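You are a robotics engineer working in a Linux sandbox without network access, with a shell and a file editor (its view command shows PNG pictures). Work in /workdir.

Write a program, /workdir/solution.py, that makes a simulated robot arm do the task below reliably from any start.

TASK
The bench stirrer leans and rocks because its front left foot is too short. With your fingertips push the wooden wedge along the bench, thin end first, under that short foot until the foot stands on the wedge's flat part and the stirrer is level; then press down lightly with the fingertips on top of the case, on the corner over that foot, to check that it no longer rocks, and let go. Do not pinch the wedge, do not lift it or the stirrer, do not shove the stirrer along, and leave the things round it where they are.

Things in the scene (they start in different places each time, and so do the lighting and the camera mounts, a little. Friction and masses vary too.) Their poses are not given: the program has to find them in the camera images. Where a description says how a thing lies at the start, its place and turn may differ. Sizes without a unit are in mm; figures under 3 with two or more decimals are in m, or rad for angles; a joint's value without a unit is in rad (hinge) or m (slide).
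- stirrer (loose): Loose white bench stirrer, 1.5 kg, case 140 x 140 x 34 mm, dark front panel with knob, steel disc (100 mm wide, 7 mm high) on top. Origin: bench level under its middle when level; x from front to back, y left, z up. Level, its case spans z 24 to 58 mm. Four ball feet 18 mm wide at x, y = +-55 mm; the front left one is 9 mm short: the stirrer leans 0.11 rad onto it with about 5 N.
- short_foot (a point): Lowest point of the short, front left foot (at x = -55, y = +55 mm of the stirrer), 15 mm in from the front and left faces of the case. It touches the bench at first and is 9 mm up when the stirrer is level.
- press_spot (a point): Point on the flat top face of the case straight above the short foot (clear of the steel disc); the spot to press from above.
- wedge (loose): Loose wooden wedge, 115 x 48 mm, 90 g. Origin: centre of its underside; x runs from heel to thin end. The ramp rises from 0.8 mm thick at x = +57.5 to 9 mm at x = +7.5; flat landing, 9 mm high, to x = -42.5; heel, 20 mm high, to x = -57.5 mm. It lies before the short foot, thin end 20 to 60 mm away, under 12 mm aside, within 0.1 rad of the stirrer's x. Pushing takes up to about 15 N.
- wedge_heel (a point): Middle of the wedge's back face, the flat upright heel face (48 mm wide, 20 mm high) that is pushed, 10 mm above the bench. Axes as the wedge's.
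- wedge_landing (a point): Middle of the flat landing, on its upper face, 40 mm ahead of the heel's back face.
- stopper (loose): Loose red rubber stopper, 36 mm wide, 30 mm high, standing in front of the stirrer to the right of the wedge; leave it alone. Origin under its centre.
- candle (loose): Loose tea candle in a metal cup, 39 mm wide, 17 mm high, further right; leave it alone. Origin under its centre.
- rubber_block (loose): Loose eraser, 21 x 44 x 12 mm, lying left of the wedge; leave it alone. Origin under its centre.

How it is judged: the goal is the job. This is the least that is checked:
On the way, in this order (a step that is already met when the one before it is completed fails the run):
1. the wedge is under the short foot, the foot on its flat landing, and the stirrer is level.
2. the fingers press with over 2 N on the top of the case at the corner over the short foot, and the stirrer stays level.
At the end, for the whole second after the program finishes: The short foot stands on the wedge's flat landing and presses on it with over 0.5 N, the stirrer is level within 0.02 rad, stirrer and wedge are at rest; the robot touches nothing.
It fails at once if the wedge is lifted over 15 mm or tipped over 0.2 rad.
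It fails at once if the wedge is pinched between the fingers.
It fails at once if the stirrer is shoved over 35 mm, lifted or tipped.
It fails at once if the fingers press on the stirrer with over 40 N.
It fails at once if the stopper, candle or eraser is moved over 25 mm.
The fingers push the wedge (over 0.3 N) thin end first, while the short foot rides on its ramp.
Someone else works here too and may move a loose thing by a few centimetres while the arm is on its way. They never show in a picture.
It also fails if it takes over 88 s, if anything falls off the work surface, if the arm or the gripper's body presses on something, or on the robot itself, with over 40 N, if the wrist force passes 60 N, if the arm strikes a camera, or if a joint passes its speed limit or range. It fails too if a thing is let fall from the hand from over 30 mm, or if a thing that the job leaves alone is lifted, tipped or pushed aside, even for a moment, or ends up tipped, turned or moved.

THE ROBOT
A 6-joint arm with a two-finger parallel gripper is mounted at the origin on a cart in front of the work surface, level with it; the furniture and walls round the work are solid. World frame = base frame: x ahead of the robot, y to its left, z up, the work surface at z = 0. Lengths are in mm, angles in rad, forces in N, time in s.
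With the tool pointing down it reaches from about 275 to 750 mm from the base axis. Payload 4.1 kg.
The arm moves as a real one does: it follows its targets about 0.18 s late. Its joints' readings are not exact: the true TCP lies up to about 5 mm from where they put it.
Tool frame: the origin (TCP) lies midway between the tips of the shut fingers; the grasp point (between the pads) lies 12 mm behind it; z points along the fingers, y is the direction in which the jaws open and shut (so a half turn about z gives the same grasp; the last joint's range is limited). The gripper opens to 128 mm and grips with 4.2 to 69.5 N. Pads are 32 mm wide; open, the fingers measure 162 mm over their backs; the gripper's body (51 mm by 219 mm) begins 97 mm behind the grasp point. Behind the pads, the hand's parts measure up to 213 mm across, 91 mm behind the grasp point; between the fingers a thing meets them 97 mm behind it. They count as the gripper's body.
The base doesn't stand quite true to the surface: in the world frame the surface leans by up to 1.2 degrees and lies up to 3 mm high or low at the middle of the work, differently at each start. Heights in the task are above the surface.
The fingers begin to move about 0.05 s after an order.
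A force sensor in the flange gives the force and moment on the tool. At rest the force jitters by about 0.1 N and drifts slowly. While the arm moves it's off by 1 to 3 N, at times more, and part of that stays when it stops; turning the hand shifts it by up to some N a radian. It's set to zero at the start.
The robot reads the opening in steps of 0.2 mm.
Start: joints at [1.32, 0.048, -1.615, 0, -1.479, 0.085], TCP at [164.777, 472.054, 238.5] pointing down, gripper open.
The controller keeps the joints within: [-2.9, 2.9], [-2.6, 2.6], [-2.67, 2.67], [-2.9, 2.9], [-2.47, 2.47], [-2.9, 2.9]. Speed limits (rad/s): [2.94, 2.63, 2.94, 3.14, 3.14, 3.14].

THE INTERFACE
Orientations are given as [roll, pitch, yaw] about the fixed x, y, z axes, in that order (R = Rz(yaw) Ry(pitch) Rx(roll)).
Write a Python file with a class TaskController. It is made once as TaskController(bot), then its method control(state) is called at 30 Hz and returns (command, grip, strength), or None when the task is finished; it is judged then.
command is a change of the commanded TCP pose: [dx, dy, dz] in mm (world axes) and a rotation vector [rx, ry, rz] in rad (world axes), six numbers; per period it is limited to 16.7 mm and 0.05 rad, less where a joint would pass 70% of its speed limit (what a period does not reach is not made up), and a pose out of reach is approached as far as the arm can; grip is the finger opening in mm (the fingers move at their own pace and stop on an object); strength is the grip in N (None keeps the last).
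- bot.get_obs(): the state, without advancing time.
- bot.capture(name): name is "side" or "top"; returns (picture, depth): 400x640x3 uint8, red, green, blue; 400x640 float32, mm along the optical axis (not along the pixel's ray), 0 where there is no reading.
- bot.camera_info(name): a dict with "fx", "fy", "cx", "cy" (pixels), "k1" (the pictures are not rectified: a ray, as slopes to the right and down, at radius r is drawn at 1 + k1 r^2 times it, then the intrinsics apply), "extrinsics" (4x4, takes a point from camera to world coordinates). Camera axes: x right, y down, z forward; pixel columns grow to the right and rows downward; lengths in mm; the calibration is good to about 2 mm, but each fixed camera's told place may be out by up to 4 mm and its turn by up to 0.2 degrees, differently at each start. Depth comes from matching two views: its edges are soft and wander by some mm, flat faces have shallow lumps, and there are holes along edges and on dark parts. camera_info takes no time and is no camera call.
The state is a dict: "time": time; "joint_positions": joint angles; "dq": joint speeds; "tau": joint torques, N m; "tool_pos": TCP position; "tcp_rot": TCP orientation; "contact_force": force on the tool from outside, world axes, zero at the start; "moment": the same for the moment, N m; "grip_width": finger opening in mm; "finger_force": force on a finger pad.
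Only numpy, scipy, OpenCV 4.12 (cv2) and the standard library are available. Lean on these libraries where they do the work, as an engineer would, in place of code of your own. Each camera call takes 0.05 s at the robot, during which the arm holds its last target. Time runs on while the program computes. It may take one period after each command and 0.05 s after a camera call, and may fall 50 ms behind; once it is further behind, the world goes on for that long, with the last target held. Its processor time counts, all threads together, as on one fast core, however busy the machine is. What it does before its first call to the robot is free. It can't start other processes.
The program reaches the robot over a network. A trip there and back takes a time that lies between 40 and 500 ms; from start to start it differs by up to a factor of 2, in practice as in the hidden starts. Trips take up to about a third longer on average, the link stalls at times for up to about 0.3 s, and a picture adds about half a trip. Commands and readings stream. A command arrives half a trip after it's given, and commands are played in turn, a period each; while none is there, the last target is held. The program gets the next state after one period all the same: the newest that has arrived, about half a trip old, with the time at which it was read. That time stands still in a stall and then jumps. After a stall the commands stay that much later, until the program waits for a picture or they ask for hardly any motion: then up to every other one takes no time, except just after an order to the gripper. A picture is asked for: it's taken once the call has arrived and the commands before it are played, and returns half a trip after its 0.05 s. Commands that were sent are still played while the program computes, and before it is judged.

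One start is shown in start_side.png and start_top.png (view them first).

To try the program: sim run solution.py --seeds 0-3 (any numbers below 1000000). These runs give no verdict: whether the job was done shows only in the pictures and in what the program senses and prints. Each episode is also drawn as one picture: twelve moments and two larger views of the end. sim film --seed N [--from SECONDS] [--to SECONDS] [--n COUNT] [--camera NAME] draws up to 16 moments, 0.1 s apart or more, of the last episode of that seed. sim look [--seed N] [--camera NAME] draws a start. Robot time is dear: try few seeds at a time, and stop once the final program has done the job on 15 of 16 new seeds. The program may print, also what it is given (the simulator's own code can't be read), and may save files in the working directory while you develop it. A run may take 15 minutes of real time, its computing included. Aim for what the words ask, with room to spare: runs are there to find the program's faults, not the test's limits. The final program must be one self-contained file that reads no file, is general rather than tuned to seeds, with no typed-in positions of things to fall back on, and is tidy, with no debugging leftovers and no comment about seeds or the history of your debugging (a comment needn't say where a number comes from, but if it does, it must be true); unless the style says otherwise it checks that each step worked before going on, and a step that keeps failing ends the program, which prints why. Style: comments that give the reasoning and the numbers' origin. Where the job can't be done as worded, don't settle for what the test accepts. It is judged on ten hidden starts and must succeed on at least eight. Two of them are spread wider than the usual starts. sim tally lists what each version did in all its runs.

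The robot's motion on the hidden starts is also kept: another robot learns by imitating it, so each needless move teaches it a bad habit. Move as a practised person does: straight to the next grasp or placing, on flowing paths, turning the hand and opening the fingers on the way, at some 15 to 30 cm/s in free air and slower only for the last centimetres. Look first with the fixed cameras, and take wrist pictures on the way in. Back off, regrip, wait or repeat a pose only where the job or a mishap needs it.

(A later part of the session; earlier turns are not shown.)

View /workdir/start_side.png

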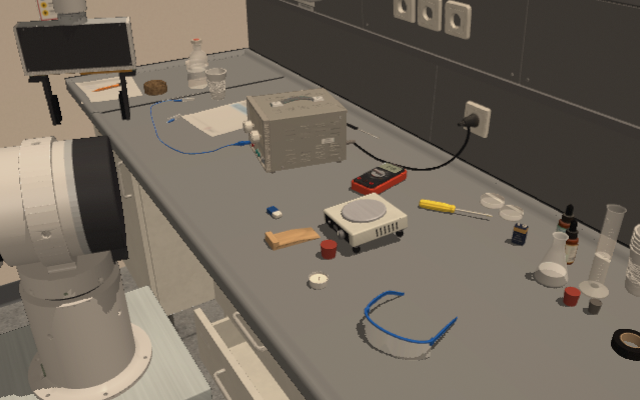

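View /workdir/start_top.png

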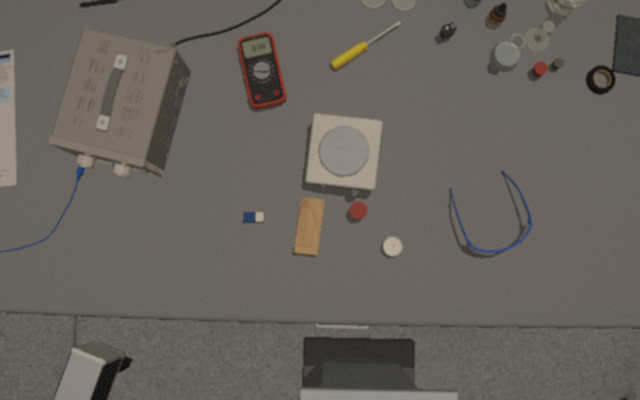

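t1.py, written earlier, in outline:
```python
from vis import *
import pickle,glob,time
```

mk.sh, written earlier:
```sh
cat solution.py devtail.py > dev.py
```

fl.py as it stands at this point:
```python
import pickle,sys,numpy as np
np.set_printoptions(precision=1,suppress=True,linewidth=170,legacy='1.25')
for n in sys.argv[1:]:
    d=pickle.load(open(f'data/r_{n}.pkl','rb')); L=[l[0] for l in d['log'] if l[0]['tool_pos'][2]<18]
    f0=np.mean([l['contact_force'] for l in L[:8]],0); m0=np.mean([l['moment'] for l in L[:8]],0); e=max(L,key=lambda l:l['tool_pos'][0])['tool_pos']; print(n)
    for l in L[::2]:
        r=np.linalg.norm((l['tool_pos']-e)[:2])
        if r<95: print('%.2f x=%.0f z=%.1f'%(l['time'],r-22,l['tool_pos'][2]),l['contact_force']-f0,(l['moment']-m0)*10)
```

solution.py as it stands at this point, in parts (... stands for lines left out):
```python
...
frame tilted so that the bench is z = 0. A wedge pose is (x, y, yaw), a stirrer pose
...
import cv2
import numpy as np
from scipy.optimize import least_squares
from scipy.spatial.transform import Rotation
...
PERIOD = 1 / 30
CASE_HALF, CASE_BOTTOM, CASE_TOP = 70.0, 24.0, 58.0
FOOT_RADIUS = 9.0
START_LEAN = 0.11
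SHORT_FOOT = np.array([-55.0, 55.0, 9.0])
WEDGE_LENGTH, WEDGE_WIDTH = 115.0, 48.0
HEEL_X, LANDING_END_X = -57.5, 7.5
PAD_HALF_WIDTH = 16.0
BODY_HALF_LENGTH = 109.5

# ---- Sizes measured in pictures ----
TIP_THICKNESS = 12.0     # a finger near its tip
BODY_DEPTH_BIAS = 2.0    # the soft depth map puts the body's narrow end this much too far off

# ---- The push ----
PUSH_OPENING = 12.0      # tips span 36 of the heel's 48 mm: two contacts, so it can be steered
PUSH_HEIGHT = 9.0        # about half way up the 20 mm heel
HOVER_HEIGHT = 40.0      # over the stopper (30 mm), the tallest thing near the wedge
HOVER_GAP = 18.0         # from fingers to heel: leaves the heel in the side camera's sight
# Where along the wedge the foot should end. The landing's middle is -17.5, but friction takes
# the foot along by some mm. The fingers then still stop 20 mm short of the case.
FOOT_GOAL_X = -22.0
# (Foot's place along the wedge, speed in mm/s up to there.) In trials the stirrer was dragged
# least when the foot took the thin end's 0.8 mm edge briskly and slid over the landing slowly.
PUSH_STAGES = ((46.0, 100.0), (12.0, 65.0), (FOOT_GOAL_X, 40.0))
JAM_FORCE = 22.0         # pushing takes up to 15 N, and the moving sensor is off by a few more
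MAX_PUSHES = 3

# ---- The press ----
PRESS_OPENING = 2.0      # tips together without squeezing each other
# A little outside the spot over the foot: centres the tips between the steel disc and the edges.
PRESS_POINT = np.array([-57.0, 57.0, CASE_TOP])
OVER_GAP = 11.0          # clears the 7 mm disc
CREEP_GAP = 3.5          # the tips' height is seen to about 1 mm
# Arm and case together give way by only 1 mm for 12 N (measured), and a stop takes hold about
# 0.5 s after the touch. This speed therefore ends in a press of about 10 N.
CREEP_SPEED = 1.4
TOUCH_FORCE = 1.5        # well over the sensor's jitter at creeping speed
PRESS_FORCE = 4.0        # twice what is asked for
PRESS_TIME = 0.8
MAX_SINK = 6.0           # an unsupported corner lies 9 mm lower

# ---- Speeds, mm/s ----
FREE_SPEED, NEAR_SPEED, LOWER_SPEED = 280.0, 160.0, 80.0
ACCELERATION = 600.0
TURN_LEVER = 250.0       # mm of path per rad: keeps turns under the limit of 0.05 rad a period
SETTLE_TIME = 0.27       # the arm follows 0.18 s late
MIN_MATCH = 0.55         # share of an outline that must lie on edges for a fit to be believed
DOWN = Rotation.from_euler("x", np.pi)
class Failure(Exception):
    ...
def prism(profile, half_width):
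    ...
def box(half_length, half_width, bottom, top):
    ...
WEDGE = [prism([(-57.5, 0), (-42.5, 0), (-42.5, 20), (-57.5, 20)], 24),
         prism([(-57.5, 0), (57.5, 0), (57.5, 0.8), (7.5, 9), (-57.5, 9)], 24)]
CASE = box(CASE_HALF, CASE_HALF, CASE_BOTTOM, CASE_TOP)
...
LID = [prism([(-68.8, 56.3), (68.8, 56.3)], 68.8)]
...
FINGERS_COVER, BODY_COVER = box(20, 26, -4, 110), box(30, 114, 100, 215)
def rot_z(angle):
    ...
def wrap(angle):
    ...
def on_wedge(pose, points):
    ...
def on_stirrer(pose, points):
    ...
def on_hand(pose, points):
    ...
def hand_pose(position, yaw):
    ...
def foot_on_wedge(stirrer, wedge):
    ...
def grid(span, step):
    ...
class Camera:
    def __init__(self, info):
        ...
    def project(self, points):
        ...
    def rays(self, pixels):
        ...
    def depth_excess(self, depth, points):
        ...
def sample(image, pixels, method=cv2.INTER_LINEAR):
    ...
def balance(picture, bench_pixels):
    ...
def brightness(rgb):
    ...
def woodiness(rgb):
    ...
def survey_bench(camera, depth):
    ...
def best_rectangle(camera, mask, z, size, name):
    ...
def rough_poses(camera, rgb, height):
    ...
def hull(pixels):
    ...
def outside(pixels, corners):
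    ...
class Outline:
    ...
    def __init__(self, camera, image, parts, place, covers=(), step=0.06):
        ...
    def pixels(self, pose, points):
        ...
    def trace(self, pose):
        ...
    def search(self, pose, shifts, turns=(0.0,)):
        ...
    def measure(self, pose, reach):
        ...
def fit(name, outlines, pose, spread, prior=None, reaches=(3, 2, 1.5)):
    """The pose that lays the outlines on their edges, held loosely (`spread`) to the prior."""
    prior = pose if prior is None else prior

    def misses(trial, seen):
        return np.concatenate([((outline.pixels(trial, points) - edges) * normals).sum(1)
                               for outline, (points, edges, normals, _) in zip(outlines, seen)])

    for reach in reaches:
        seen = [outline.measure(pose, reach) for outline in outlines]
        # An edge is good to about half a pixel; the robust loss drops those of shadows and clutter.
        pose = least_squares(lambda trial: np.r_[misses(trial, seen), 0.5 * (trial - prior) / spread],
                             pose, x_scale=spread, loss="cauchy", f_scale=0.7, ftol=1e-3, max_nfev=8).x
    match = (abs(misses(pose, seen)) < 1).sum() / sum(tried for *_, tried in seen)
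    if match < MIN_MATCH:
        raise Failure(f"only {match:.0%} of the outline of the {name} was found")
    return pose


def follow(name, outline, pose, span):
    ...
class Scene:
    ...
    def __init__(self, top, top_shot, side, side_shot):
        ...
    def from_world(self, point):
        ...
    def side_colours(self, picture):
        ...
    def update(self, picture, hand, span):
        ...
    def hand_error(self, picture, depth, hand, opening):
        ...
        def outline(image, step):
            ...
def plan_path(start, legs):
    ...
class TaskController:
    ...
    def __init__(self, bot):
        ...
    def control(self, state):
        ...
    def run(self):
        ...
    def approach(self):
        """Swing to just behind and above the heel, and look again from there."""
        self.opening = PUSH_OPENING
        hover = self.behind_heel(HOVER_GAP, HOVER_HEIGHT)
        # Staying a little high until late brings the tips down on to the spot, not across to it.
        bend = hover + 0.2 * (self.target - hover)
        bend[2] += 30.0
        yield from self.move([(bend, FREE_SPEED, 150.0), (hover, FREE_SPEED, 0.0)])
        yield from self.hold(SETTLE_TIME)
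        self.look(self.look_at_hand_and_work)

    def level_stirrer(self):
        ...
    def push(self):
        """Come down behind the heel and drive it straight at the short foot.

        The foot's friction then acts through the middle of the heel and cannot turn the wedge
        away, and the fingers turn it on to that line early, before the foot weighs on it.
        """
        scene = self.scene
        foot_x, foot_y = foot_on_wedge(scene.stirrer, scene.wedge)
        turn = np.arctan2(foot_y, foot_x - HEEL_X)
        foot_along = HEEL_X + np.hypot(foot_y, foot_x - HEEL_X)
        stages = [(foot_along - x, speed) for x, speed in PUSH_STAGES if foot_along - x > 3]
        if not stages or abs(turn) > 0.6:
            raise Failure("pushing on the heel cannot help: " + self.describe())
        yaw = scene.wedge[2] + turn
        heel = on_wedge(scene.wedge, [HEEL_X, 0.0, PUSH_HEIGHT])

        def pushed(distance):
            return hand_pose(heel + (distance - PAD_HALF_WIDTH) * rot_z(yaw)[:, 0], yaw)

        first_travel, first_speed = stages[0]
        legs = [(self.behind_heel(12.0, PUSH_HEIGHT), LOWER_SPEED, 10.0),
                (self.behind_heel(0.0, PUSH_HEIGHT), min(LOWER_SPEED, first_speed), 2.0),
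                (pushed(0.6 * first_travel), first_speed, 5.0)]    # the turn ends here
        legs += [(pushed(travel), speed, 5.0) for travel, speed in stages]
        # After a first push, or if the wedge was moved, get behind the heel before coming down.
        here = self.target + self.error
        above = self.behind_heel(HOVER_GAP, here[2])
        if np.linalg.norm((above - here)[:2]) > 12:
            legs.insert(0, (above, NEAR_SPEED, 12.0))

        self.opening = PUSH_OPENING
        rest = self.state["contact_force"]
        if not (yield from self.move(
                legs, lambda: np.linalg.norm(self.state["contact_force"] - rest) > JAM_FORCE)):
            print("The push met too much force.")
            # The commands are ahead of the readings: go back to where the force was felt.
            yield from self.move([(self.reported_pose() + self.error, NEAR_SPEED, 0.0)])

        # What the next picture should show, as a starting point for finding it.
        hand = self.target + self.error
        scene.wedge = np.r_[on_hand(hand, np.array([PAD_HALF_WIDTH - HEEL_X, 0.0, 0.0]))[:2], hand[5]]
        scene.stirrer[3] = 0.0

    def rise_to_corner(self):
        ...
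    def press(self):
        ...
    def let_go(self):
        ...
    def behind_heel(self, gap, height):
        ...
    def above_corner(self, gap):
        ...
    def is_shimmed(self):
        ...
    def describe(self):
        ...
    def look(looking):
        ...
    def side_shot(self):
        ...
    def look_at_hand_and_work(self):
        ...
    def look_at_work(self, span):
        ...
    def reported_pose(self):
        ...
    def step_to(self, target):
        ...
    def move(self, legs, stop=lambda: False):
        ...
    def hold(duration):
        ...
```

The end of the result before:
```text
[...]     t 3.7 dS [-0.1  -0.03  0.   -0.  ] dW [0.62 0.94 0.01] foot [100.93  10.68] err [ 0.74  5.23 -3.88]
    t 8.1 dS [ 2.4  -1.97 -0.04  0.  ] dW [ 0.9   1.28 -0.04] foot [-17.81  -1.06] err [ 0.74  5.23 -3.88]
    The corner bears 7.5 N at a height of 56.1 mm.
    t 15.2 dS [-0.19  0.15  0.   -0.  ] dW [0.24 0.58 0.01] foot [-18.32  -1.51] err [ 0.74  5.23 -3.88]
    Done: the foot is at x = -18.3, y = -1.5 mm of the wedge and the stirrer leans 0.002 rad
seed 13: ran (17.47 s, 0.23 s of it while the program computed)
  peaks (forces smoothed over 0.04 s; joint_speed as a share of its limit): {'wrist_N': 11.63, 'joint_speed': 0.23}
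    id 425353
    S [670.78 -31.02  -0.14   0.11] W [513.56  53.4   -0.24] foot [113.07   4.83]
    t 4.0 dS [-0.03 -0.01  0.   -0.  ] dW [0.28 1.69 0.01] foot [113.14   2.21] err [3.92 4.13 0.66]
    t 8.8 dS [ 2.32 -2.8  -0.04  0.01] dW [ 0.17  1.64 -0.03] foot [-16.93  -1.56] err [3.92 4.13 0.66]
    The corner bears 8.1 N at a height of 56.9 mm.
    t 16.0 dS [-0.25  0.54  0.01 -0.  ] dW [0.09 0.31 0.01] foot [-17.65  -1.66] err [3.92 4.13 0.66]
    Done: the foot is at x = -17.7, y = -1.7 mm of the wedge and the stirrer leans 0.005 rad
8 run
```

```bash
cd /workdir; python3 fl.py 417101; sim tally; cat > df.py <<'E'
import pickle,glob,cv2,numpy as np,sys,os
fs=sorted(glob.glob('data/r_*.pkl'),key=os.path.getmtime)[-int(sys.argv[1]):]; T=[]
for f in fs:
    d=pickle.load(open(f,'rb')); a=d['caps'][1][1][0]; b=d['caps'][-1][1][0]
    x=np.dstack([a[...,1],a[...,1],b[...,1]])[130:330,200:480].copy(); x=cv2.resize(x,None,fx=1.7,fy=1.7); cv2.putText(x,f[7:13],(5,15),0,.5,(0,255,0)); T.append(x)
while len(T)%4: T.append(T[0]*0)
cv2.imwrite('v.png',np.vstack([np.hstack(T[i:i+4]) for i in range(0,len(T),4)]))
E
python3 df.py 10
cat > t6.py <<'E'
import solution as s, pickle, numpy as np, cv2,sys
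from t1 import draw
rec=[]; _f=s.fit
def fit(name,O,*a,**k):
    p=_f(name,O,*a,**k); rec.append((name,p,[(o.camera,o.place,*o.measure(p,1.5)[:3]) for o in O])); return p
s.fit=fit; ims=[]
for n in sys.argv[1:]:
    d=pickle.load(open(f'data/r_{n}.pkl','rb')); c=d['caps']; rec.clear()
    sc=s.Scene(s.Camera(d['info']['top']),c[0][1],s.Camera(d['info']['side']),c[1][1]); print(sc.stirrer_bias)
    ctr=np.r_[sc.stirrer[:2],40]-[20,0,0]; row=[draw(c[1][1][0],rec[-1][2],sc.side,rec[-1][1],ctr,6,55)]
    T=s.TaskController.__new__(s.TaskController); T.scene=sc; err=d['log'][-1][2]
    sc.stirrer[3]=0; sc.wedge[:2]=s.on_stirrer(sc.stirrer,s.SHORT_FOOT+[22,0,0])[:2]
    for k in (3,-1):
        T.state=c[k][2]; sc.update(c[k][1][0],T.reported_pose()+err,36); print(rec[-2][1])
        row.append(draw(c[k][1][0],rec[-2][2]+[(x[0],lambda q,p,w=rec[-1][1]:s.on_wedge(w,p),*x[2:]) for x in rec[-1][2]],sc.side,rec[-2][1],ctr,6,55))
    ims.append(np.hstack(row))
cv2.imwrite('v2.png',np.vstack(ims))
E
python3 t6.py 394152 417101
```

View /workdir/v.png

View /workdir/v2.png

```text
417101
5.05 x=61 z=12.0 [ 0.7 -0.2  0.6] [ 0.1  0.2 -0. ]
5.10 x=58 z=11.7 [-6.7  2.2  8.1] [ 6.3 15.9  1.4]
5.13 x=56 z=11.6 [-6.9  1.4  8.1] [ 3.  14.9  0.5]
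5.26 x=53 z=10.9 [-6.9  2.6  7.9] [ 5.2 15.3  0.7]
5.33 x=52 z=11.1 [-4.8  1.5  0.2] [ 2.7 13.2  0.4]
5.37 x=50 z=11.3 [-5.3  1.5 -0.2] [ 2.2 13.4  0.2]
5.43 x=45 z=11.6 [-4.6  1.8 -0.4] [ 1.5 13.  -0.1]
5.52 x=39 z=11.5 [-4.3  2.2 -0.2] [ 1.6 11.9  0. ]
5.54 x=37 z=11.3 [-4.6  1.2 -0.6] [ 1.8 11.5  0. ]
5.54 x=37 z=11.3 [-4.6  1.2 -0.6] [ 1.8 11.5  0. ]
5.72 x=25 z=10.6 [-4.4  0.9  1.1] [ 1.7 12.   0.2]
5.79 x=21 z=10.6 [-4.4  0.9 -0.9] [ 1.4 10.5  0.1]
5.86 x=17 z=10.5 [-3.2  1.3  0. ] [ 1.4 10.7  0.1]
5.91 x=14 z=10.4 [-3.9  2.5  0.3] [ 1.2 10.8 -0.1]
5.96 x=11 z=10.4 [-2.8  1.7 -1.3] [1.3 9.8 0.1]
6.03 x=7 z=10.5 [-2.6  1.7 -1.6] [1.3 8.6 0.2]
6.12 x=3 z=10.6 [-4.   1.3 -2.5] [ 2.4 10.7  0.3]
6.18 x=1 z=10.7 [-4.9  2.1 -2.3] [ 5.1 11.6  1.2]
6.26 x=-2 z=10.8 [-4.2  3.1 -2.7] [ 5.5 11.1  1.1]
6.33 x=-5 z=10.8 [-3.7  3.  -2.8] [ 5.6 11.4  1.4]
6.39 x=-7 z=10.7 [-3.9  3.3 -2.3] [ 5.3 10.8  1.2]
6.46 x=-10 z=10.7 [-4.1  2.5 -1.3] [ 4.4 10.7  1.1]
6.52 x=-12 z=10.6 [-3.7  2.4 -2.2] [ 4.1 10.6  0.9]
6.58 x=-15 z=10.5 [-3.9  2.5 -2.6] [ 3.8 10.7  1. ]
6.66 x=-18 z=10.4 [-3.4  1.9 -3. ] [ 3.8 10.5  0.9]
6.72 x=-20 z=10.4 [-2.9  3.  -2.3] [5.1 9.6 1.3]
6.79 x=-22 z=10.3 [-2.9  2.5 -2.2] [4.6 8.6 1. ]
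6.83 x=-22 z=10.2 [-3.   2.9 -1.2] [4.8 8.3 1.1]
6.92 x=-21 z=10.5 [1.8 0.8 0.3] [-0. -1.  0.]
6.94 x=-21 z=10.7 [1.6 0.1 0.3] [-0.2 -1.  -0. ]
7.01 x=-19 z=12.3 [ 1.7  0.7 -0.8] [ 0.2 -1.   0.1]
version 1, grab.py: 4 runs, on seeds 0-3; peak wrist force 0 N, highest fall 0 mm, largest shift of a thing to be left alone 0 mm
version 2, exp1.py: 4 runs, on seeds 0-3; peak wrist force 61 N, highest fall 0 mm, largest shift of a thing to be left alone 0 mm
version 3, exp1.py: 4 runs, on seeds 4-7; peak wrist force 11 N, highest fall 0 mm, largest shift of a thing to be left alone 13 mm
version 4, dev.py: 4 runs, on seeds 4-7; peak wrist force 15 N, highest fall 0 mm, largest shift of a thing to be left alone 14 mm
version 5, devv.py: 2 runs, on seeds 6-7; peak wrist force 10 N, highest fall 0 mm, largest shift of a thing to be left alone 26 mm
version 6, devv.py: 2 runs, on seeds 6-7; peak wrist force 9 N, highest fall 0 mm, largest shift of a thing to be left alone 12 mm
version 7, devv.py: 2 runs, on seeds 6-7; peak wrist force 10 N, highest fall 0 mm, largest shift of a thing to be left alone 26 mm
version 8, devv.py: 2 runs, on seeds 6-7; peak wrist force 8 N, highest fall 0 mm, largest shift of a thing to be left alone 10 mm
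version 9, dev.py: 8 runs, on seeds 6-13; peak wrist force 16 N, highest fall 0 mm, largest shift of a thing to be left alone 18 mm
The program as it stands hasn't run.
[-0.518 -1.1    0.004  0.009]
[655.27   32.157   0.123   0.027]
[655.423  31.902   0.122   0.029]
[-0.956 -0.542  0.014 -0.009]
[680.813  88.946  -0.325  -0.013]
[680.559  88.897  -0.318  -0.012]
```

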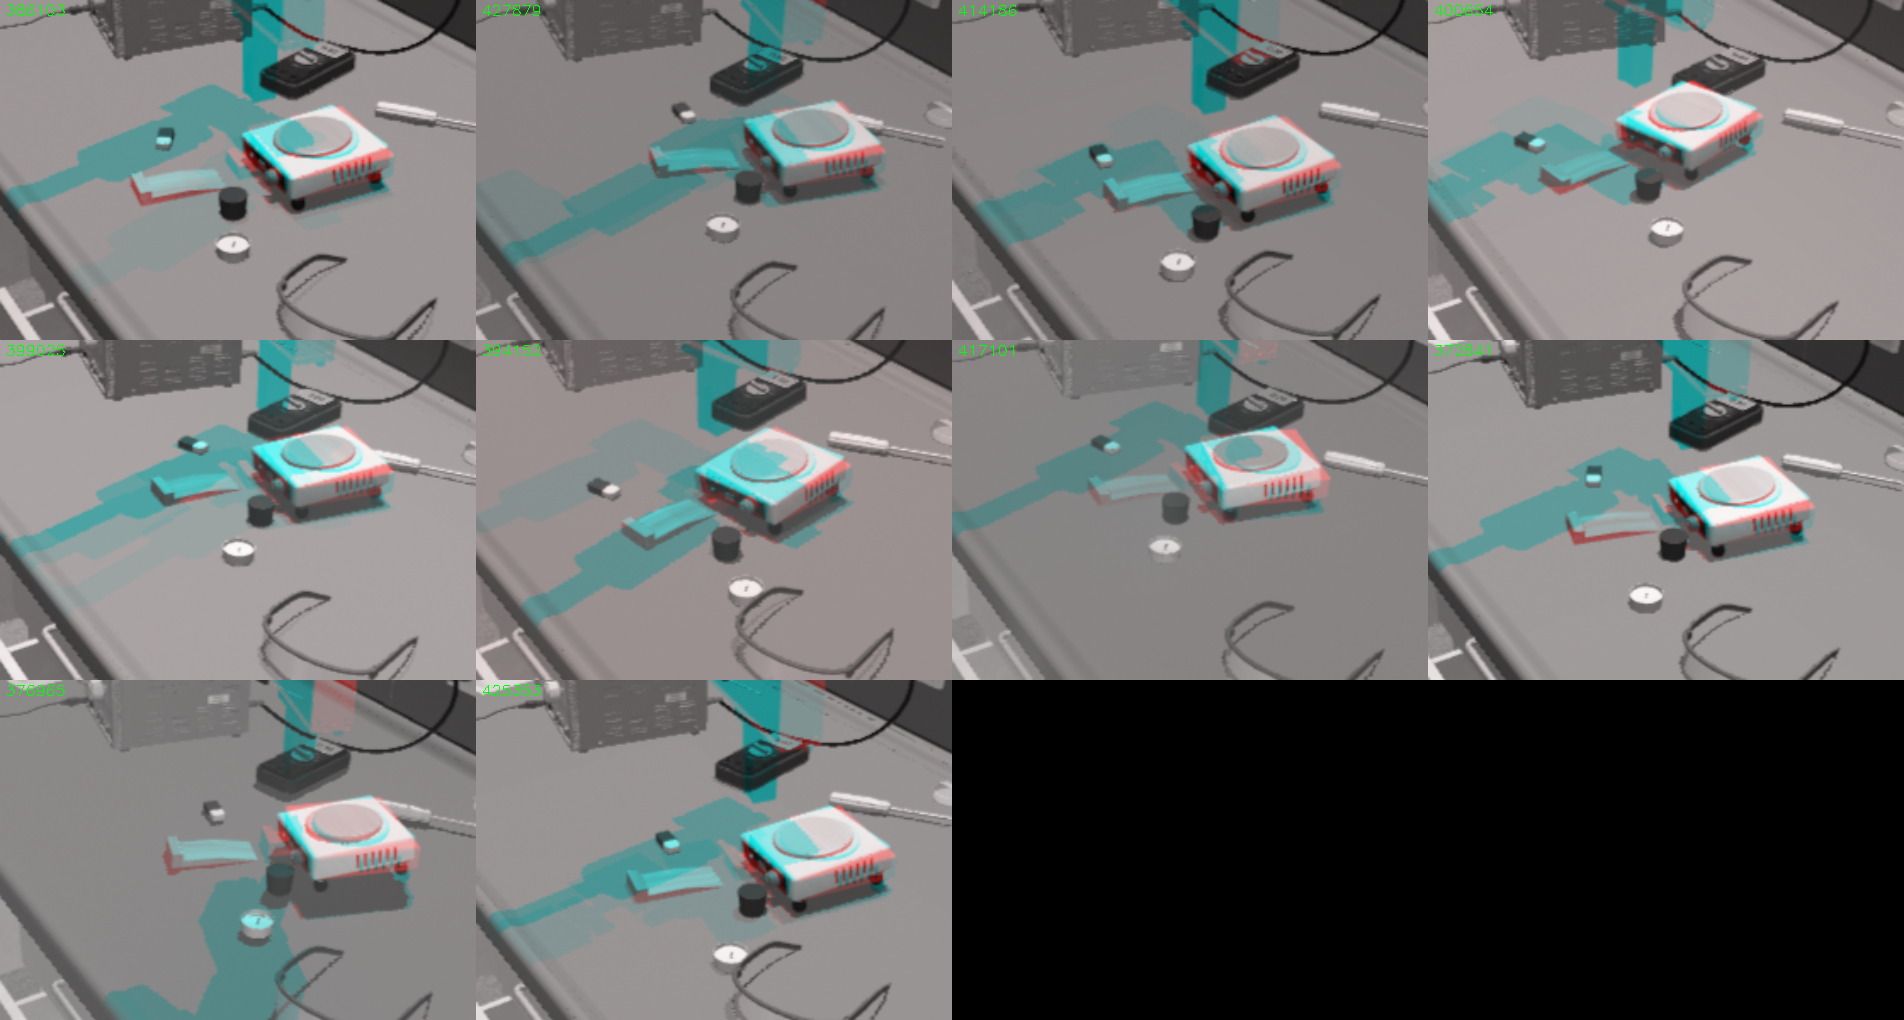

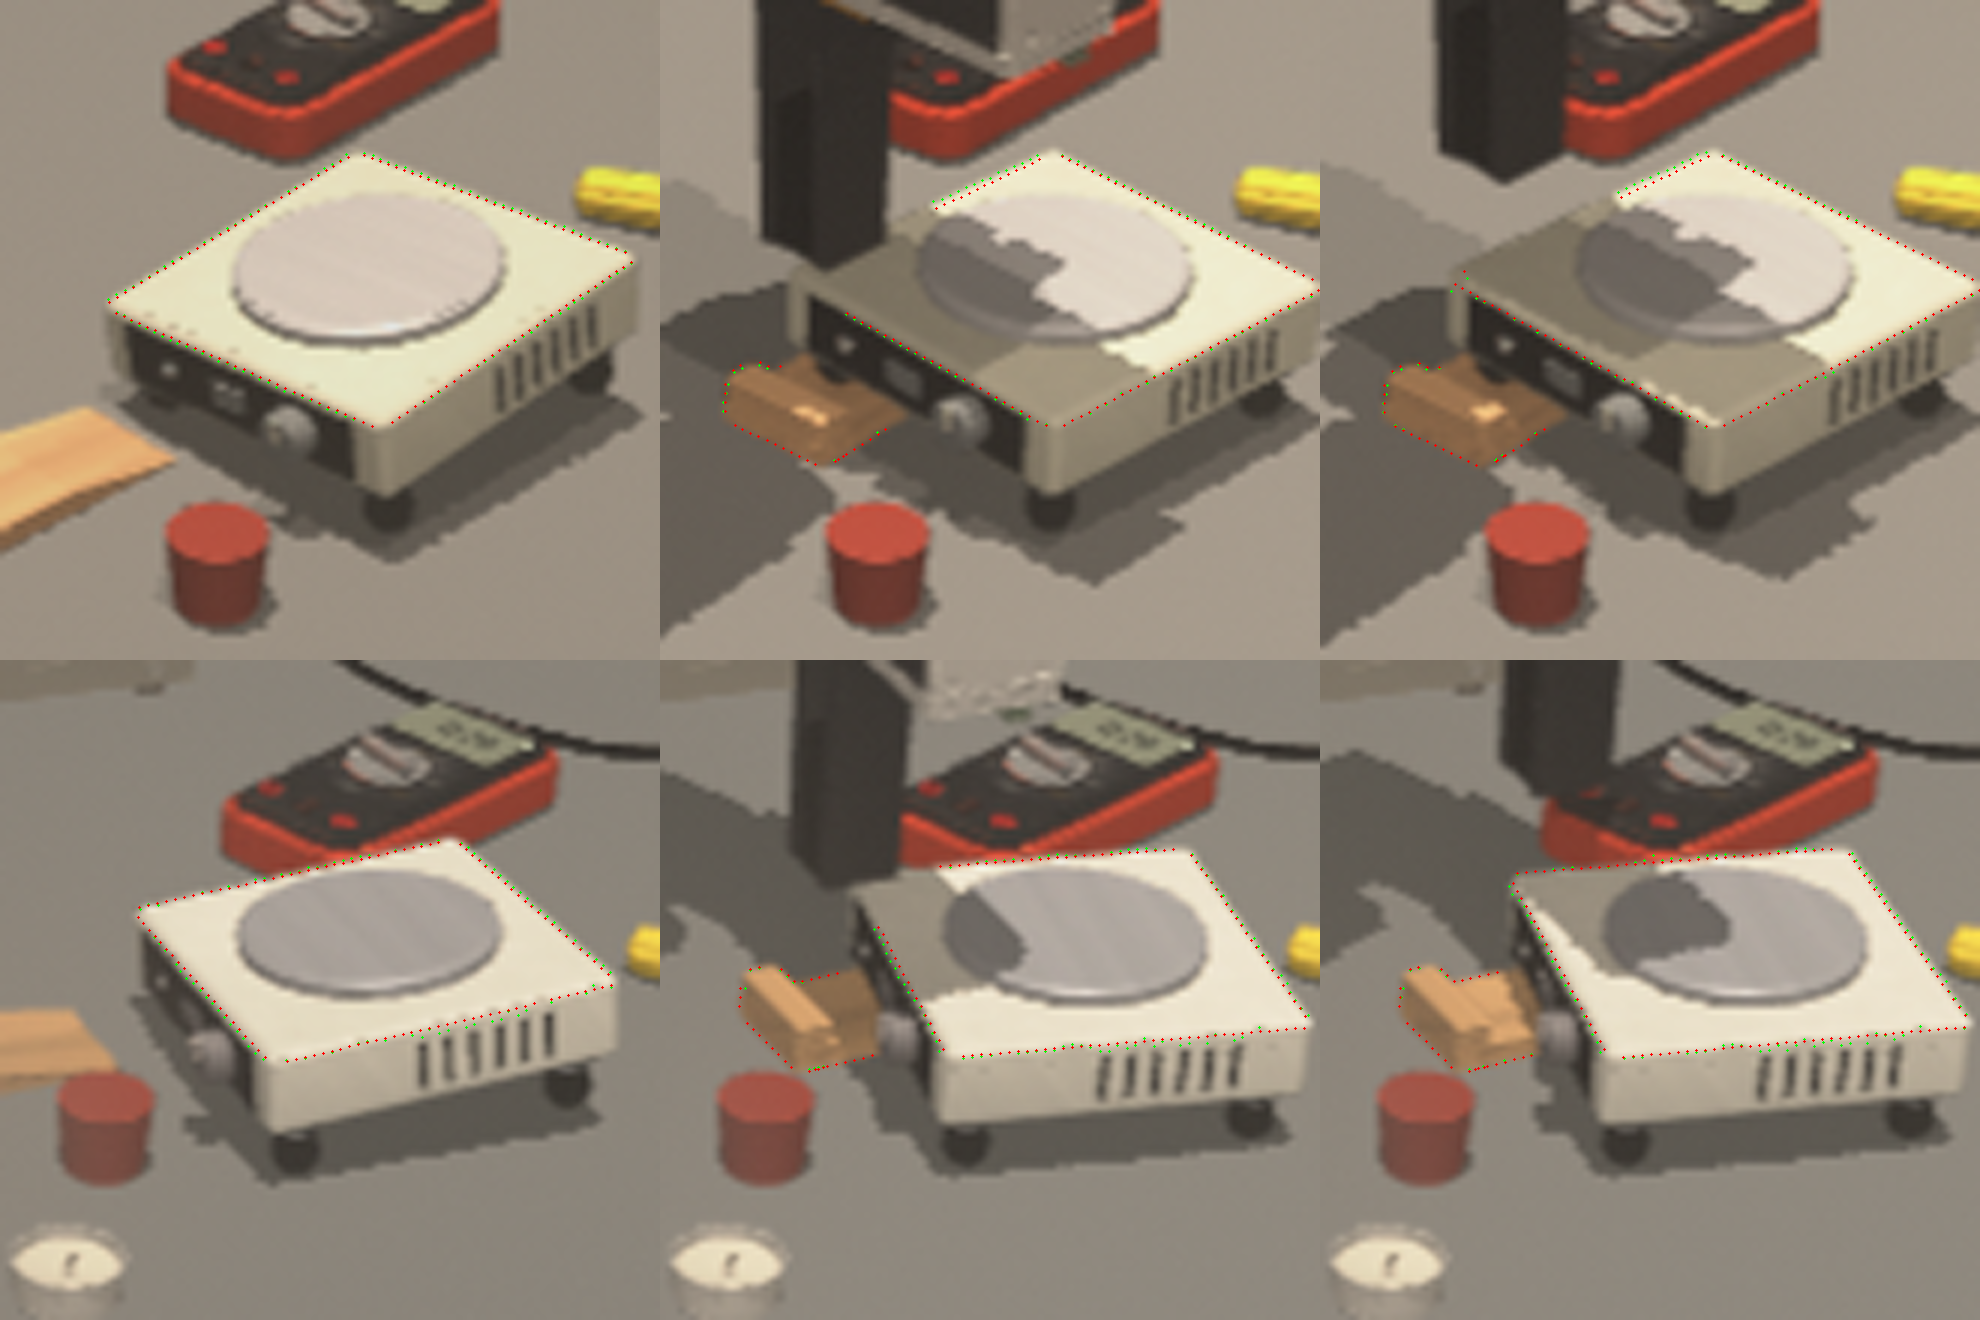

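```bash
cd /workdir; python3 - <<'E'
s=open('solution.py').read()
s=s.replace("""PUSH_HEIGHT = 9.0        # about half way up the 20 mm heel
""","""PUSH_HEIGHT = 11.0       # where the tips meet the 20 mm heel
""")
a=s.index("# (Foot's place along"); b=s.index("JAM_FORCE =")
s=s[:a]+"""# Stages of the push: (foot's place along the wedge, speed in mm/s, tips' height at the end).
# In trials the stirrer was dragged least when the foot took the thin end's 0.8 mm edge briskly
# and slid over the landing slowly. The tips sink a little all the way, so that their friction
# holds the heel down: a raised landing would take more of the stirrer's weight and drag it.
PUSH_STAGES = ((46.0, 100.0, 10.0), (12.0, 65.0, 8.5), (FOOT_GOAL_X, 40.0, 7.0))
"""+s[b:]
s=s.replace("[(foot_along - x, speed) for x, speed in PUSH_STAGES","[(foot_along - x, speed, z) for x, speed, z in PUSH_STAGES")
s=s.replace("[HEEL_X, 0.0, PUSH_HEIGHT])\n","[HEEL_X, 0.0, 0.0])\n")
s=s.replace("""        def pushed(distance):
            return hand_pose(heel + (distance - PAD_HALF_WIDTH) * rot_z(yaw)[:, 0], yaw)""","""        def pushed(travel, height):
            return hand_pose(heel + rot_z(yaw) @ [travel - PAD_HALF_WIDTH, 0.0, height], yaw)""")
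s=s.replace("first_travel, first_speed = stages[0]","first_travel, first_speed, _ = stages[0]")
s=s.replace("pushed(0.6 * first_travel), first","pushed(0.6 * first_travel, PUSH_HEIGHT - 0.6), first")
s=s.replace("(pushed(travel), speed, 5.0) for travel, speed in","(pushed(travel, z), speed, 5.0) for travel, speed, z in")
s=s.replace("CREEP_GAP = 3.5 ","CREEP_GAP = 3.0 ").replace("MAX_SINK = 6.0","MAX_SINK = 7.0")
open('solution.py','w').write(s)
E
sh mk.sh; for k in 6-7 9-10; do sim run dev.py --seeds $k | grep -E "seed.*: |wrist|dS|bears|Stop" | grep -v drawn; done; python3 fl.py 417101 414186
```

```text
seed 6: ran (15.82 s, 0.24 s of it while the program computed)
  peaks (forces smoothed over 0.04 s; joint_speed as a share of its limit): {'wrist_N': 8.41, 'joint_speed': 0.23}
    t 3.8 dS [-0.09 -0.02  0.   -0.  ] dW [0.64 1.58 0.01] foot [76.36 -0.58] err [ 1.36  0.69 -1.58]
    t 8.1 dS [ 3.81 -3.41 -0.06  0.01] dW [ 2.6   1.45 -0.04] foot [-17.21  -1.7 ] err [ 1.36  0.69 -1.58]
    The corner bears 8.4 N at a height of 57.4 mm.
    t 14.4 dS [-0.23  0.54  0.   -0.  ] dW [-0.05 -0.15 -0.01] foot [-17.75  -1.41] err [ 1.36  0.69 -1.58]
seed 7: ran (16.13 s, 0.25 s of it while the program computed)
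  peaks (forces smoothed over 0.04 s; joint_speed as a share of its limit): {'wrist_N': 7.5, 'joint_speed': 0.2}
    t 3.7 dS [ 0.    0.08  0.   -0.  ] dW [0.14 1.28 0.01] foot [102.48 -13.89] err [ 2.42  3.76 -2.98]
    t 8.2 dS [ 3.17 -3.31 -0.07  0.01] dW [ 1.85  2.8  -0.03] foot [-16.2   -2.29] err [ 2.42  3.76 -2.98]
    The corner bears 7.4 N at a height of 56.7 mm.
    t 14.7 dS [-0.23  0.34  0.   -0.  ] dW [ 0.02 -0.17 -0.01] foot [-16.74  -2.26] err [ 2.42  3.76 -2.98]
seed 9: ran (15.22 s, 0.22 s of it while the program computed)
  peaks (forces smoothed over 0.04 s; joint_speed as a share of its limit): {'wrist_N': 8.95, 'joint_speed': 0.22}
    t 3.9 dS [-0.07 -0.13  0.   -0.  ] dW [0.07 1.39 0.02] foot [86.23  4.31] err [5.12 2.78 2.67]
    t 8.5 dS [ 4.85 -2.7  -0.07  0.01] dW [ 2.02  2.75 -0.03] foot [-16.97  -2.49] err [5.12 2.78 2.67]
    The corner bears 8.4 N at a height of 58.6 mm.
    t 13.7 dS [-0.61  1.21  0.01 -0.01] dW [-0.23 -0.19 -0.  ] foot [-17.49  -1.49] err [5.12 2.78 2.67]
seed 10: ran (15.81 s, 0.27 s of it while the program computed)
  peaks (forces smoothed over 0.04 s; joint_speed as a share of its limit): {'wrist_N': 12.27, 'joint_speed': 0.2}
    t 3.6 dS [ 0.03  0.01  0.   -0.  ] dW [0.64 0.94 0.02] foot [95.   -2.82] err [ 1.06  4.28 -0.83]
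    t 8.1 dS [ 2.   -1.62 -0.04  0.  ] dW [ 0.82  3.02 -0.03] foot [-18.13  -2.62] err [ 1.06  4.28 -0.83]
    The corner bears 7.9 N at a height of 57.2 mm.
    t 14.3 dS [-0.3   0.07  0.    0.  ] dW [0.14 0.11 0.  ] foot [-18.82  -2.93] err [ 1.06  4.28 -0.83]
417101
5.08 x=56 z=12.9 [-8.6  2.1 10.1] [ 6.4 19.5  1.6]
5.10 x=55 z=12.8 [-7.   1.5  8.4] [ 3.9 15.7  0.6]
5.17 x=52 z=12.3 [-6.6  1.   8.8] [ 1.7 15.1 -0. ]
5.29 x=50 z=12.0 [-6.2  1.7  2.8] [ 3.9 13.9  0.7]
5.35 x=48 z=12.2 [-5.4  1.2  0.2] [ 2.2 13.5  0.2]
5.40 x=45 z=12.3 [-4.4  1.   0.3] [ 1.7 13.4  0.1]
5.48 x=39 z=12.2 [-4.6  1.4  0.4] [ 1.4 12.3 -0.1]
5.54 x=35 z=11.8 [-4.9  1.1  0.3] [ 1.8 11.9  0. ]
5.54 x=35 z=11.8 [-4.9  1.1  0.3] [ 1.8 11.9  0. ]
5.66 x=27 z=11.3 [-7.2  1.7  9.6] [ 1.7 16.3  0.1]
5.76 x=20 z=11.2 [-7.3  1.2  7.8] [ 2.  15.2 -0.1]
5.83 x=16 z=10.9 [-6.5  0.4  7.9] [ 2.2 14.6  0.1]
5.88 x=13 z=10.7 [-5.7  1.9  7.5] [ 2.1 14.2  0.1]
5.94 x=10 z=10.4 [-5.3  1.9  8.5] [ 2.1 14.   0.1]
5.99 x=8 z=10.2 [-6.   2.   8.1] [ 2.1 13.6  0.2]
6.08 x=4 z=9.9 [-4.8  1.4  6.4] [ 1.5 10.8  0. ]
6.15 x=1 z=9.8 [-7.   0.9  9.5] [ 3.7 16.1  0.6]
6.22 x=-2 z=9.8 [-8.1  1.4  9.2] [ 2.3 16.4 -0.2]
6.29 x=-4 z=9.7 [-7.4  0.7  9.1] [ 2.3 16.4  0.1]
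6.36 x=-7 z=9.6 [-7.2  1.8  8.8] [ 2.2 16.8  0.1]
6.42 x=-10 z=9.4 [-7.3  1.1  9.2] [ 2.3 16.2  0. ]
6.48 x=-12 z=9.3 [-6.8  1.4  9.4] [ 2.4 16.3  0.2]
6.54 x=-14 z=9.1 [-6.7  1.7  9.4] [ 2.2 16.2  0.1]
6.61 x=-17 z=8.9 [-7.2  1.4  9.9] [ 2.2 16.2  0.2]
6.69 x=-20 z=8.6 [-6.4  0.8  9.1] [ 2.1 15.7  0.1]
6.76 x=-21 z=8.4 [-4.5 -2.1  5.3] [-6. 11. -1.]
6.80 x=-22 z=8.1 [-3.7 -1.9  4.3] [-5.4  9.9 -0.9]
6.86 x=-22 z=7.9 [-0.9 -0.5  1.1] [-2.3  3.  -0.3]
6.94 x=-21 z=8.0 [1.7 0.2 0.4] [ 0.  -1.2 -0. ]
6.97 x=-20 z=8.4 [ 1.   0.  -0.1] [-0.1 -0.8  0. ]
7.04 x=-17 z=11.2 [ 1.7  0.9 -0.7] [ 0.1 -0.3  0.1]
414186
4.95 x=68 z=14.6 [-0.1  0.4  0.2] [ 0.1 -0.4 -0. ]
5.03 x=60 z=14.8 [-7.7  2.1  3.2] [ 2.8 16.5  0.4]
5.08 x=56 z=14.6 [-5.7  0.2  5.4] [ 1.7 13.   0.1]
5.15 x=49 z=13.9 [-5.2  1.   5.1] [ 1.4 12.5  0. ]
5.22 x=44 z=13.4 [-6.5  0.8  5.2] [ 1.3 12.5 -0.1]
5.29 x=39 z=12.9 [-5.7  1.   5.9] [ 1.2 12.4 -0. ]
5.36 x=35 z=12.7 [-5.2  1.   4.6] [ 1.2 12.4 -0.2]
5.42 x=30 z=12.6 [-5.5  0.5  6.5] [ 1.1 12.3 -0.1]
5.49 x=26 z=12.5 [-5.1 -0.3  6.6] [ 0.8 12.2  0. ]
5.51 x=25 z=12.5 [-5.3  0.3  7.2] [ 1.  12.  -0.1]
5.62 x=18 z=12.1 [-4.4  1.2  6.2] [ 0.9 11.1  0.2]
5.69 x=13 z=11.8 [-5.6  1.   6.2] [ 1.1 10.7  0. ]
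5.75 x=10 z=11.5 [-5.8  1.   5.5] [ 1.1 10.7 -0.2]
5.81 x=7 z=11.3 [-5.6  0.1  5.1] [ 0.9 10.2 -0. ]
5.88 x=4 z=11.1 [-0.4  0.1  1.4] [0.1 2.  0. ]
5.93 x=2 z=10.9 [-4.1  0.5  5.3] [0.7 9.1 0. ]
6.02 x=-0 z=10.8 [-6.   0.3  5.5] [ 1.7 12.   0. ]
6.09 x=-3 z=10.8 [-6.   0.1  7. ] [ 1.3 11.9 -0.1]
6.16 x=-6 z=10.7 [-5.6  0.8  6.1] [ 1.1 12.1  0. ]
6.22 x=-8 z=10.7 [-5.9  0.5  6.7] [ 1.2 12.1 -0.1]
6.27 x=-10 z=10.6 [-5.9  0.8  6.7] [ 1.1 12.1 -0.1]
6.33 x=-12 z=10.4 [-5.5  1.1  5.4] [ 1.3 11.9 -0.1]
6.42 x=-16 z=10.1 [-5.9  1.2  5.5] [ 1.2 11.9  0. ]
6.49 x=-19 z=9.9 [-5.7  1.   5.3] [ 1.4 11.6 -0. ]
6.50 x=-19 z=9.9 [-5.8  0.6  5.1] [ 1.3 11.6 -0. ]
6.57 x=-21 z=9.6 [-5.1 -2.2  3.8] [-4.6 10.  -1.1]
6.67 x=-22 z=9.3 [-1.1 -1.   0.1] [-2.5  2.7 -0.5]
6.74 x=-22 z=9.3 [ 1.2  0.1 -0. ] [ 0.  -1.4  0.1]
6.80 x=-20 z=9.8 [ 1.2  0.2 -0.1] [ 0.1 -1.5  0. ]
6.84 x=-18 z=10.8 [ 1.5 -0.1 -0.5] [ 0.1 -1.5  0.2]
```

```bash
cd /workdir; python3 - <<'E'
s=open('solution.py').read()
s=s.replace("JAM_FORCE = 22.0         # pushing takes up to 15 N, and the moving sensor is off by a few more","JAM_FORCE = 28.0         # up to 15 N of push, as much again of friction across it, and sensor error")
open('solution.py','w').write(s)
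E
sh mk.sh; cat > knock.py <<'E'

_B2=TaskController
class TaskController(_B2):
    def approach(s):
        yield from super().approach()
        sc=s.scene; W=sc.wedge.copy(); fx,fy=foot_on_wedge(sc.stirrer,W); d=fy-GOALY; g=np.sign(d)
        P=lambda y,z: hand_pose(on_wedge(W,[-14,y,z]),W[2]); hov=s.target+s.error
        yield from s.move([(P(-g*48,42),160,5),(P(-g*48,4.5),60,2),(P(-g*42+d,4.5),50,0)])
        yield from s.move([(P(-g*47+d,4.5),60,2),(P(-g*47+d,45),160,10),(hov,160,0)])
        yield from s.hold(.3); print('KNOCKED'); s.look(s.look_at_hand_and_work)
E
kn(){ (cat dev.py; echo "GOALY=$2"; cat knock.py) > devv.py; sim run devv.py --seeds $1 | grep -v -E "drawn|printed|id |run$"; }; kn 6 -28; kn 13 40; kn 9 -38
```

```text
seed 6: ran (20.36 s, 0.35 s of it while the program computed)
  peaks (forces smoothed over 0.04 s; joint_speed as a share of its limit): {'wrist_N': 59.89, 'joint_speed': 0.23}
    S [621.83  -2.65  -0.07   0.11] W [494.65  62.54  -0.11] foot [76.95  1.59]
    t 3.8 dS [-0.09 -0.02  0.   -0.  ] dW [0.64 1.58 0.01] foot [76.36 -0.58] err [ 1.36  0.69 -1.58]
    KNOCKED
    t 7.9 dS [-0.02  0.   -0.    0.  ] dW [ 5.65 29.71 -0.01] foot [ 73.99 -30.12] err [ 2.94  1.24 -1.36]
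    t 12.7 dS [ 1.4  -1.59 -0.01  0.01] dW [ 0.91  1.81 -0.05] foot [-20.16  -2.8 ] err [ 2.94  1.24 -1.36]
    The corner bears 7.7 N at a height of 57.6 mm.
    t 18.9 dS [-0.14  0.8   0.   -0.01] dW [0.09 0.11 0.  ] foot [-20.76  -2.42] err [ 2.94  1.24 -1.36]
    Done: the foot is at x = -20.8, y = -2.4 mm of the wedge and the stirrer leans 0.006 rad
seed 13: ran (20.53 s, 0.34 s of it while the program computed)
  peaks (forces smoothed over 0.04 s; joint_speed as a share of its limit): {'wrist_N': 11.68, 'joint_speed': 0.23}
    S [670.78 -31.02  -0.14   0.11] W [513.56  53.4   -0.24] foot [113.07   4.83]
    t 4.0 dS [-0.03 -0.01  0.   -0.  ] dW [0.28 1.69 0.01] foot [113.14   2.21] err [3.92 4.13 0.66]
    KNOCKED
    t 8.3 dS [ 0.18  0.01  0.   -0.  ] dW [ -7.68 -38.66   0.01] foot [112.26  40.05] err [4.79 3.02 2.48]
    t 13.5 dS [ 4.28 -1.54 -0.06  0.  ] dW [-0.43 -0.52 -0.06] foot [-13.53   1.4 ] err [4.79 3.02 2.48]
    The corner bears 8.3 N at a height of 58.7 mm.
    t 19.1 dS [-0.33 -0.14  0.    0.  ] dW [ 0.07  0.11 -0.  ] foot [-14.12   0.98] err [4.79 3.02 2.48]
    Done: the foot is at x = -14.1, y = 1.0 mm of the wedge and the stirrer leans 0.007 rad
seed 9: stopped at 5.82 s: the force at the wrist passed 60 N (5.82 s, 0.16 s of it while the program computed)
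  peaks (forces smoothed over 0.04 s; joint_speed as a share of its limit): {'wrist_N': 61.69, 'joint_speed': 0.22}
    S [647.66 113.38   0.25   0.11] W [497.08 131.56   0.17] foot [86.63  7.37]
    t 3.9 dS [-0.07 -0.13  0.   -0.  ] dW [0.07 1.39 0.02] foot [86.23  4.31] err [5.12 2.78 2.67]
```

```bash
cd /workdir; python3 - <<'E'
import pickle,numpy as np
np.set_printoptions(precision=1,suppress=True,linewidth=170,legacy='1.25')
d=pickle.load(open('data/r_414186.pkl','rb')); print([round(c[2]['time'],1) for c in d['caps']])
for st,t,e in d['log'][::2]:
    if np.linalg.norm(st['contact_force'])>11: print(round(st['time'],2),st['tool_pos'],st['contact_force'],st['moment'])
E
sim film --seed 9 --from 5.0 --to 5.8 --n 4 --camera side
```

```text
[0.2, 0.6, 3.8, 7.9, 12.7, 18.9]
5.67 [475.3  18.2  10.7] [ -8.9 -15.2  78.3] [-0.4  2.9  0.5]
5.73 [477.2  20.1  11. ] [ -1.6 -12.2  39.9] [-0.7  1.   0.4]
5.79 [479.   22.8  11.1] [ -0.  -14.9  40.3] [-1.1  0.5  0.3]
5.85 [479.7  25.6  11. ] [  2.  -15.9  42. ] [-1.3  0.2  0.3]
5.91 [480.2  28.4  11. ] [  2.9 -15.   40.2] [-1.3  0.   0.3]
5.99 [480.9  32.5  11.1] [  2.9 -14.   40. ] [-1.3 -0.   0.3]
6.07 [481.4  35.9  11. ] [  2.6 -15.1  40.9] [-1.3 -0.   0.3]
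6.13 [481.8  39.   11. ] [  3.  -14.9  41.1] [-1.3 -0.   0.3]
6.2 [482.2  42.1  11.1] [  2.6 -14.7  40.8] [-1.3 -0.   0.3]
6.27 [482.6  45.1  11.1] [  2.8 -14.7  41.5] [-1.3 -0.   0.3]
6.3 [482.8  46.3  11.1] [  2.9 -14.6  40.7] [-1.3 -0.   0.3]
6.4 [483.2  48.6  11.1] [  2.3 -14.9  41. ] [-1.3 -0.   0.3]
6.47 [483.2  48.8  11.1] [  2.7 -15.2  40.9] [-1.2  0.   0.3]
6.49 [483.2  48.8  11.1] [  3.  -13.1  40. ] [-0.9 -0.1  0.2]
6.54 [483.1  48.7  11.1] [ 5.4 -9.3 29.8] [-0.1 -0.7  0.2]
picture: /workdir/pics/part_1_9.png
```

```bash
cd /workdir; python3 - <<'E'
s=open('solution.py').read()
s=s.replace("""# A little outside the spot over the foot: centres the tips between the steel disc and the edges.
PRESS_POINT = np.array([-57.0, 57.0, CASE_TOP])""","""# The tips together measure 32 x 36 mm. Centred 4 mm further out each way than the foot, they
# cover the spot over it and stay 9 mm clear of the steel disc.
PRESS_POINT = np.array([-59.0, 59.0, CASE_TOP])""")
s=s.replace("TIP_THICKNESS = 12.0     # a finger near its tip","TIP_THICKNESS = 12.0     # how thick a finger's tip looks in the side picture")
s=s.replace("PUSH_OPENING = 12.0      # tips span 36 of the heel's 48 mm: two contacts, so it can be steered","PUSH_OPENING = 12.0      # the tips then span most of the 48 mm heel, so they can steer it")
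s=s.replace("""        self.look(self.look_at_hand_and_work)
""","""        before = {"stirrer": self.scene.stirrer, "wedge": self.scene.wedge}
        self.look(self.look_at_hand_and_work)
        for name, pose in before.items():
            moved = np.linalg.norm((getattr(self.scene, name) - pose)[:2])
            if moved > 5:
                print(f"The {name} has been moved by {moved:.0f} mm; going by its new place.")
""")
open('solution.py','w').write(s)
E
sed 's/    if match < MIN_MATCH:/    print(name[:3], "%.2f"%match, end="  ")\n    if match < MIN_MATCH:/' solution.py > solm.py; cat > t7.py <<'E'
import solm as s, pickle, numpy as np, glob
for f in sorted(glob.glob('data/r_*.pkl')):
    d=pickle.load(open(f,'rb')); c=d['caps']; print(f[7:13],end=' ')
    sc=s.Scene(s.Camera(d['info']['top']),c[0][1],s.Camera(d['info']['side']),c[1][1])
    T=s.TaskController.__new__(s.TaskController); T.scene=sc; T.state=c[2][2]; h=T.reported_pose(); print('|',end='')
    err=np.r_[sc.hand_error(*c[2][1],h,12),0,0,0]; sc.update(c[2][1][0],h+err,60); print('|',end='')
    if len(c)>4:
      sc.stirrer[3]=0; sc.wedge[:2]=s.on_stirrer(sc.stirrer,s.SHORT_FOOT+[22,0,0])[:2]
      for k in (-2,-1):
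        T.state=c[k][2]; sc.update(c[k][1][0],T.reported_pose()+err,36)
    print()
E
python3 t7.py
```

```text
372841 sti 1.00  wed 1.00  wor 0.96  sti 1.00  |fin 0.97  sti 1.00  wed 0.92  |sti 1.00  wed 0.94  sti 0.93  wed 0.94  
376965 sti 1.00  wed 1.00  wor 0.99  sti 1.00  |fin 0.97  sti 1.00  wed 0.98  |sti 1.00  wed 1.00  sti 1.00  wed 0.94  
386103 sti 1.00  wed 1.00  wor 0.92  sti 1.00  |fin 0.97  sti 0.97  wed 0.94  |sti 0.93  wed 0.97  sti 0.98  wed 0.97  
394152 sti 1.00  wed 1.00  wor 0.98  sti 1.00  |fin 0.60  sti 1.00  wed 0.99  |sti 0.92  wed 1.00  sti 0.84  wed 1.00  
399025 sti 1.00  wed 1.00  wor 0.97  sti 1.00  |fin 0.88  sti 0.99  wed 0.94  |sti 0.99  wed 0.95  sti 0.97  wed 1.00  
400654 sti 1.00  wed 1.00  wor 0.90  sti 1.00  |fin 0.84  sti 1.00  wed 0.95  |
414186 sti 1.00  wed 1.00  wor 0.97  sti 1.00  |fin 0.87  sti 0.99  wed 1.00  |sti 1.00  wed 1.00  sti 0.96  wed 1.00  
417101 sti 1.00  wed 1.00  wor 0.95  sti 0.92  |fin 0.92  sti 0.93  wed 0.99  |sti 0.94  wed 0.97  sti 0.94  wed 1.00  
425353 sti 1.00  wed 1.00  wor 0.93  sti 0.98  |fin 0.94  sti 0.98  wed 1.00  |sti 0.99  wed 1.00  sti 0.94  wed 1.00  
427879 sti 1.00  wed 1.00  wor 0.98  sti 1.00  |fin 0.97  sti 1.00  wed 0.93  |sti 1.00  wed 1.00  sti 0.92  wed 1.00
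```

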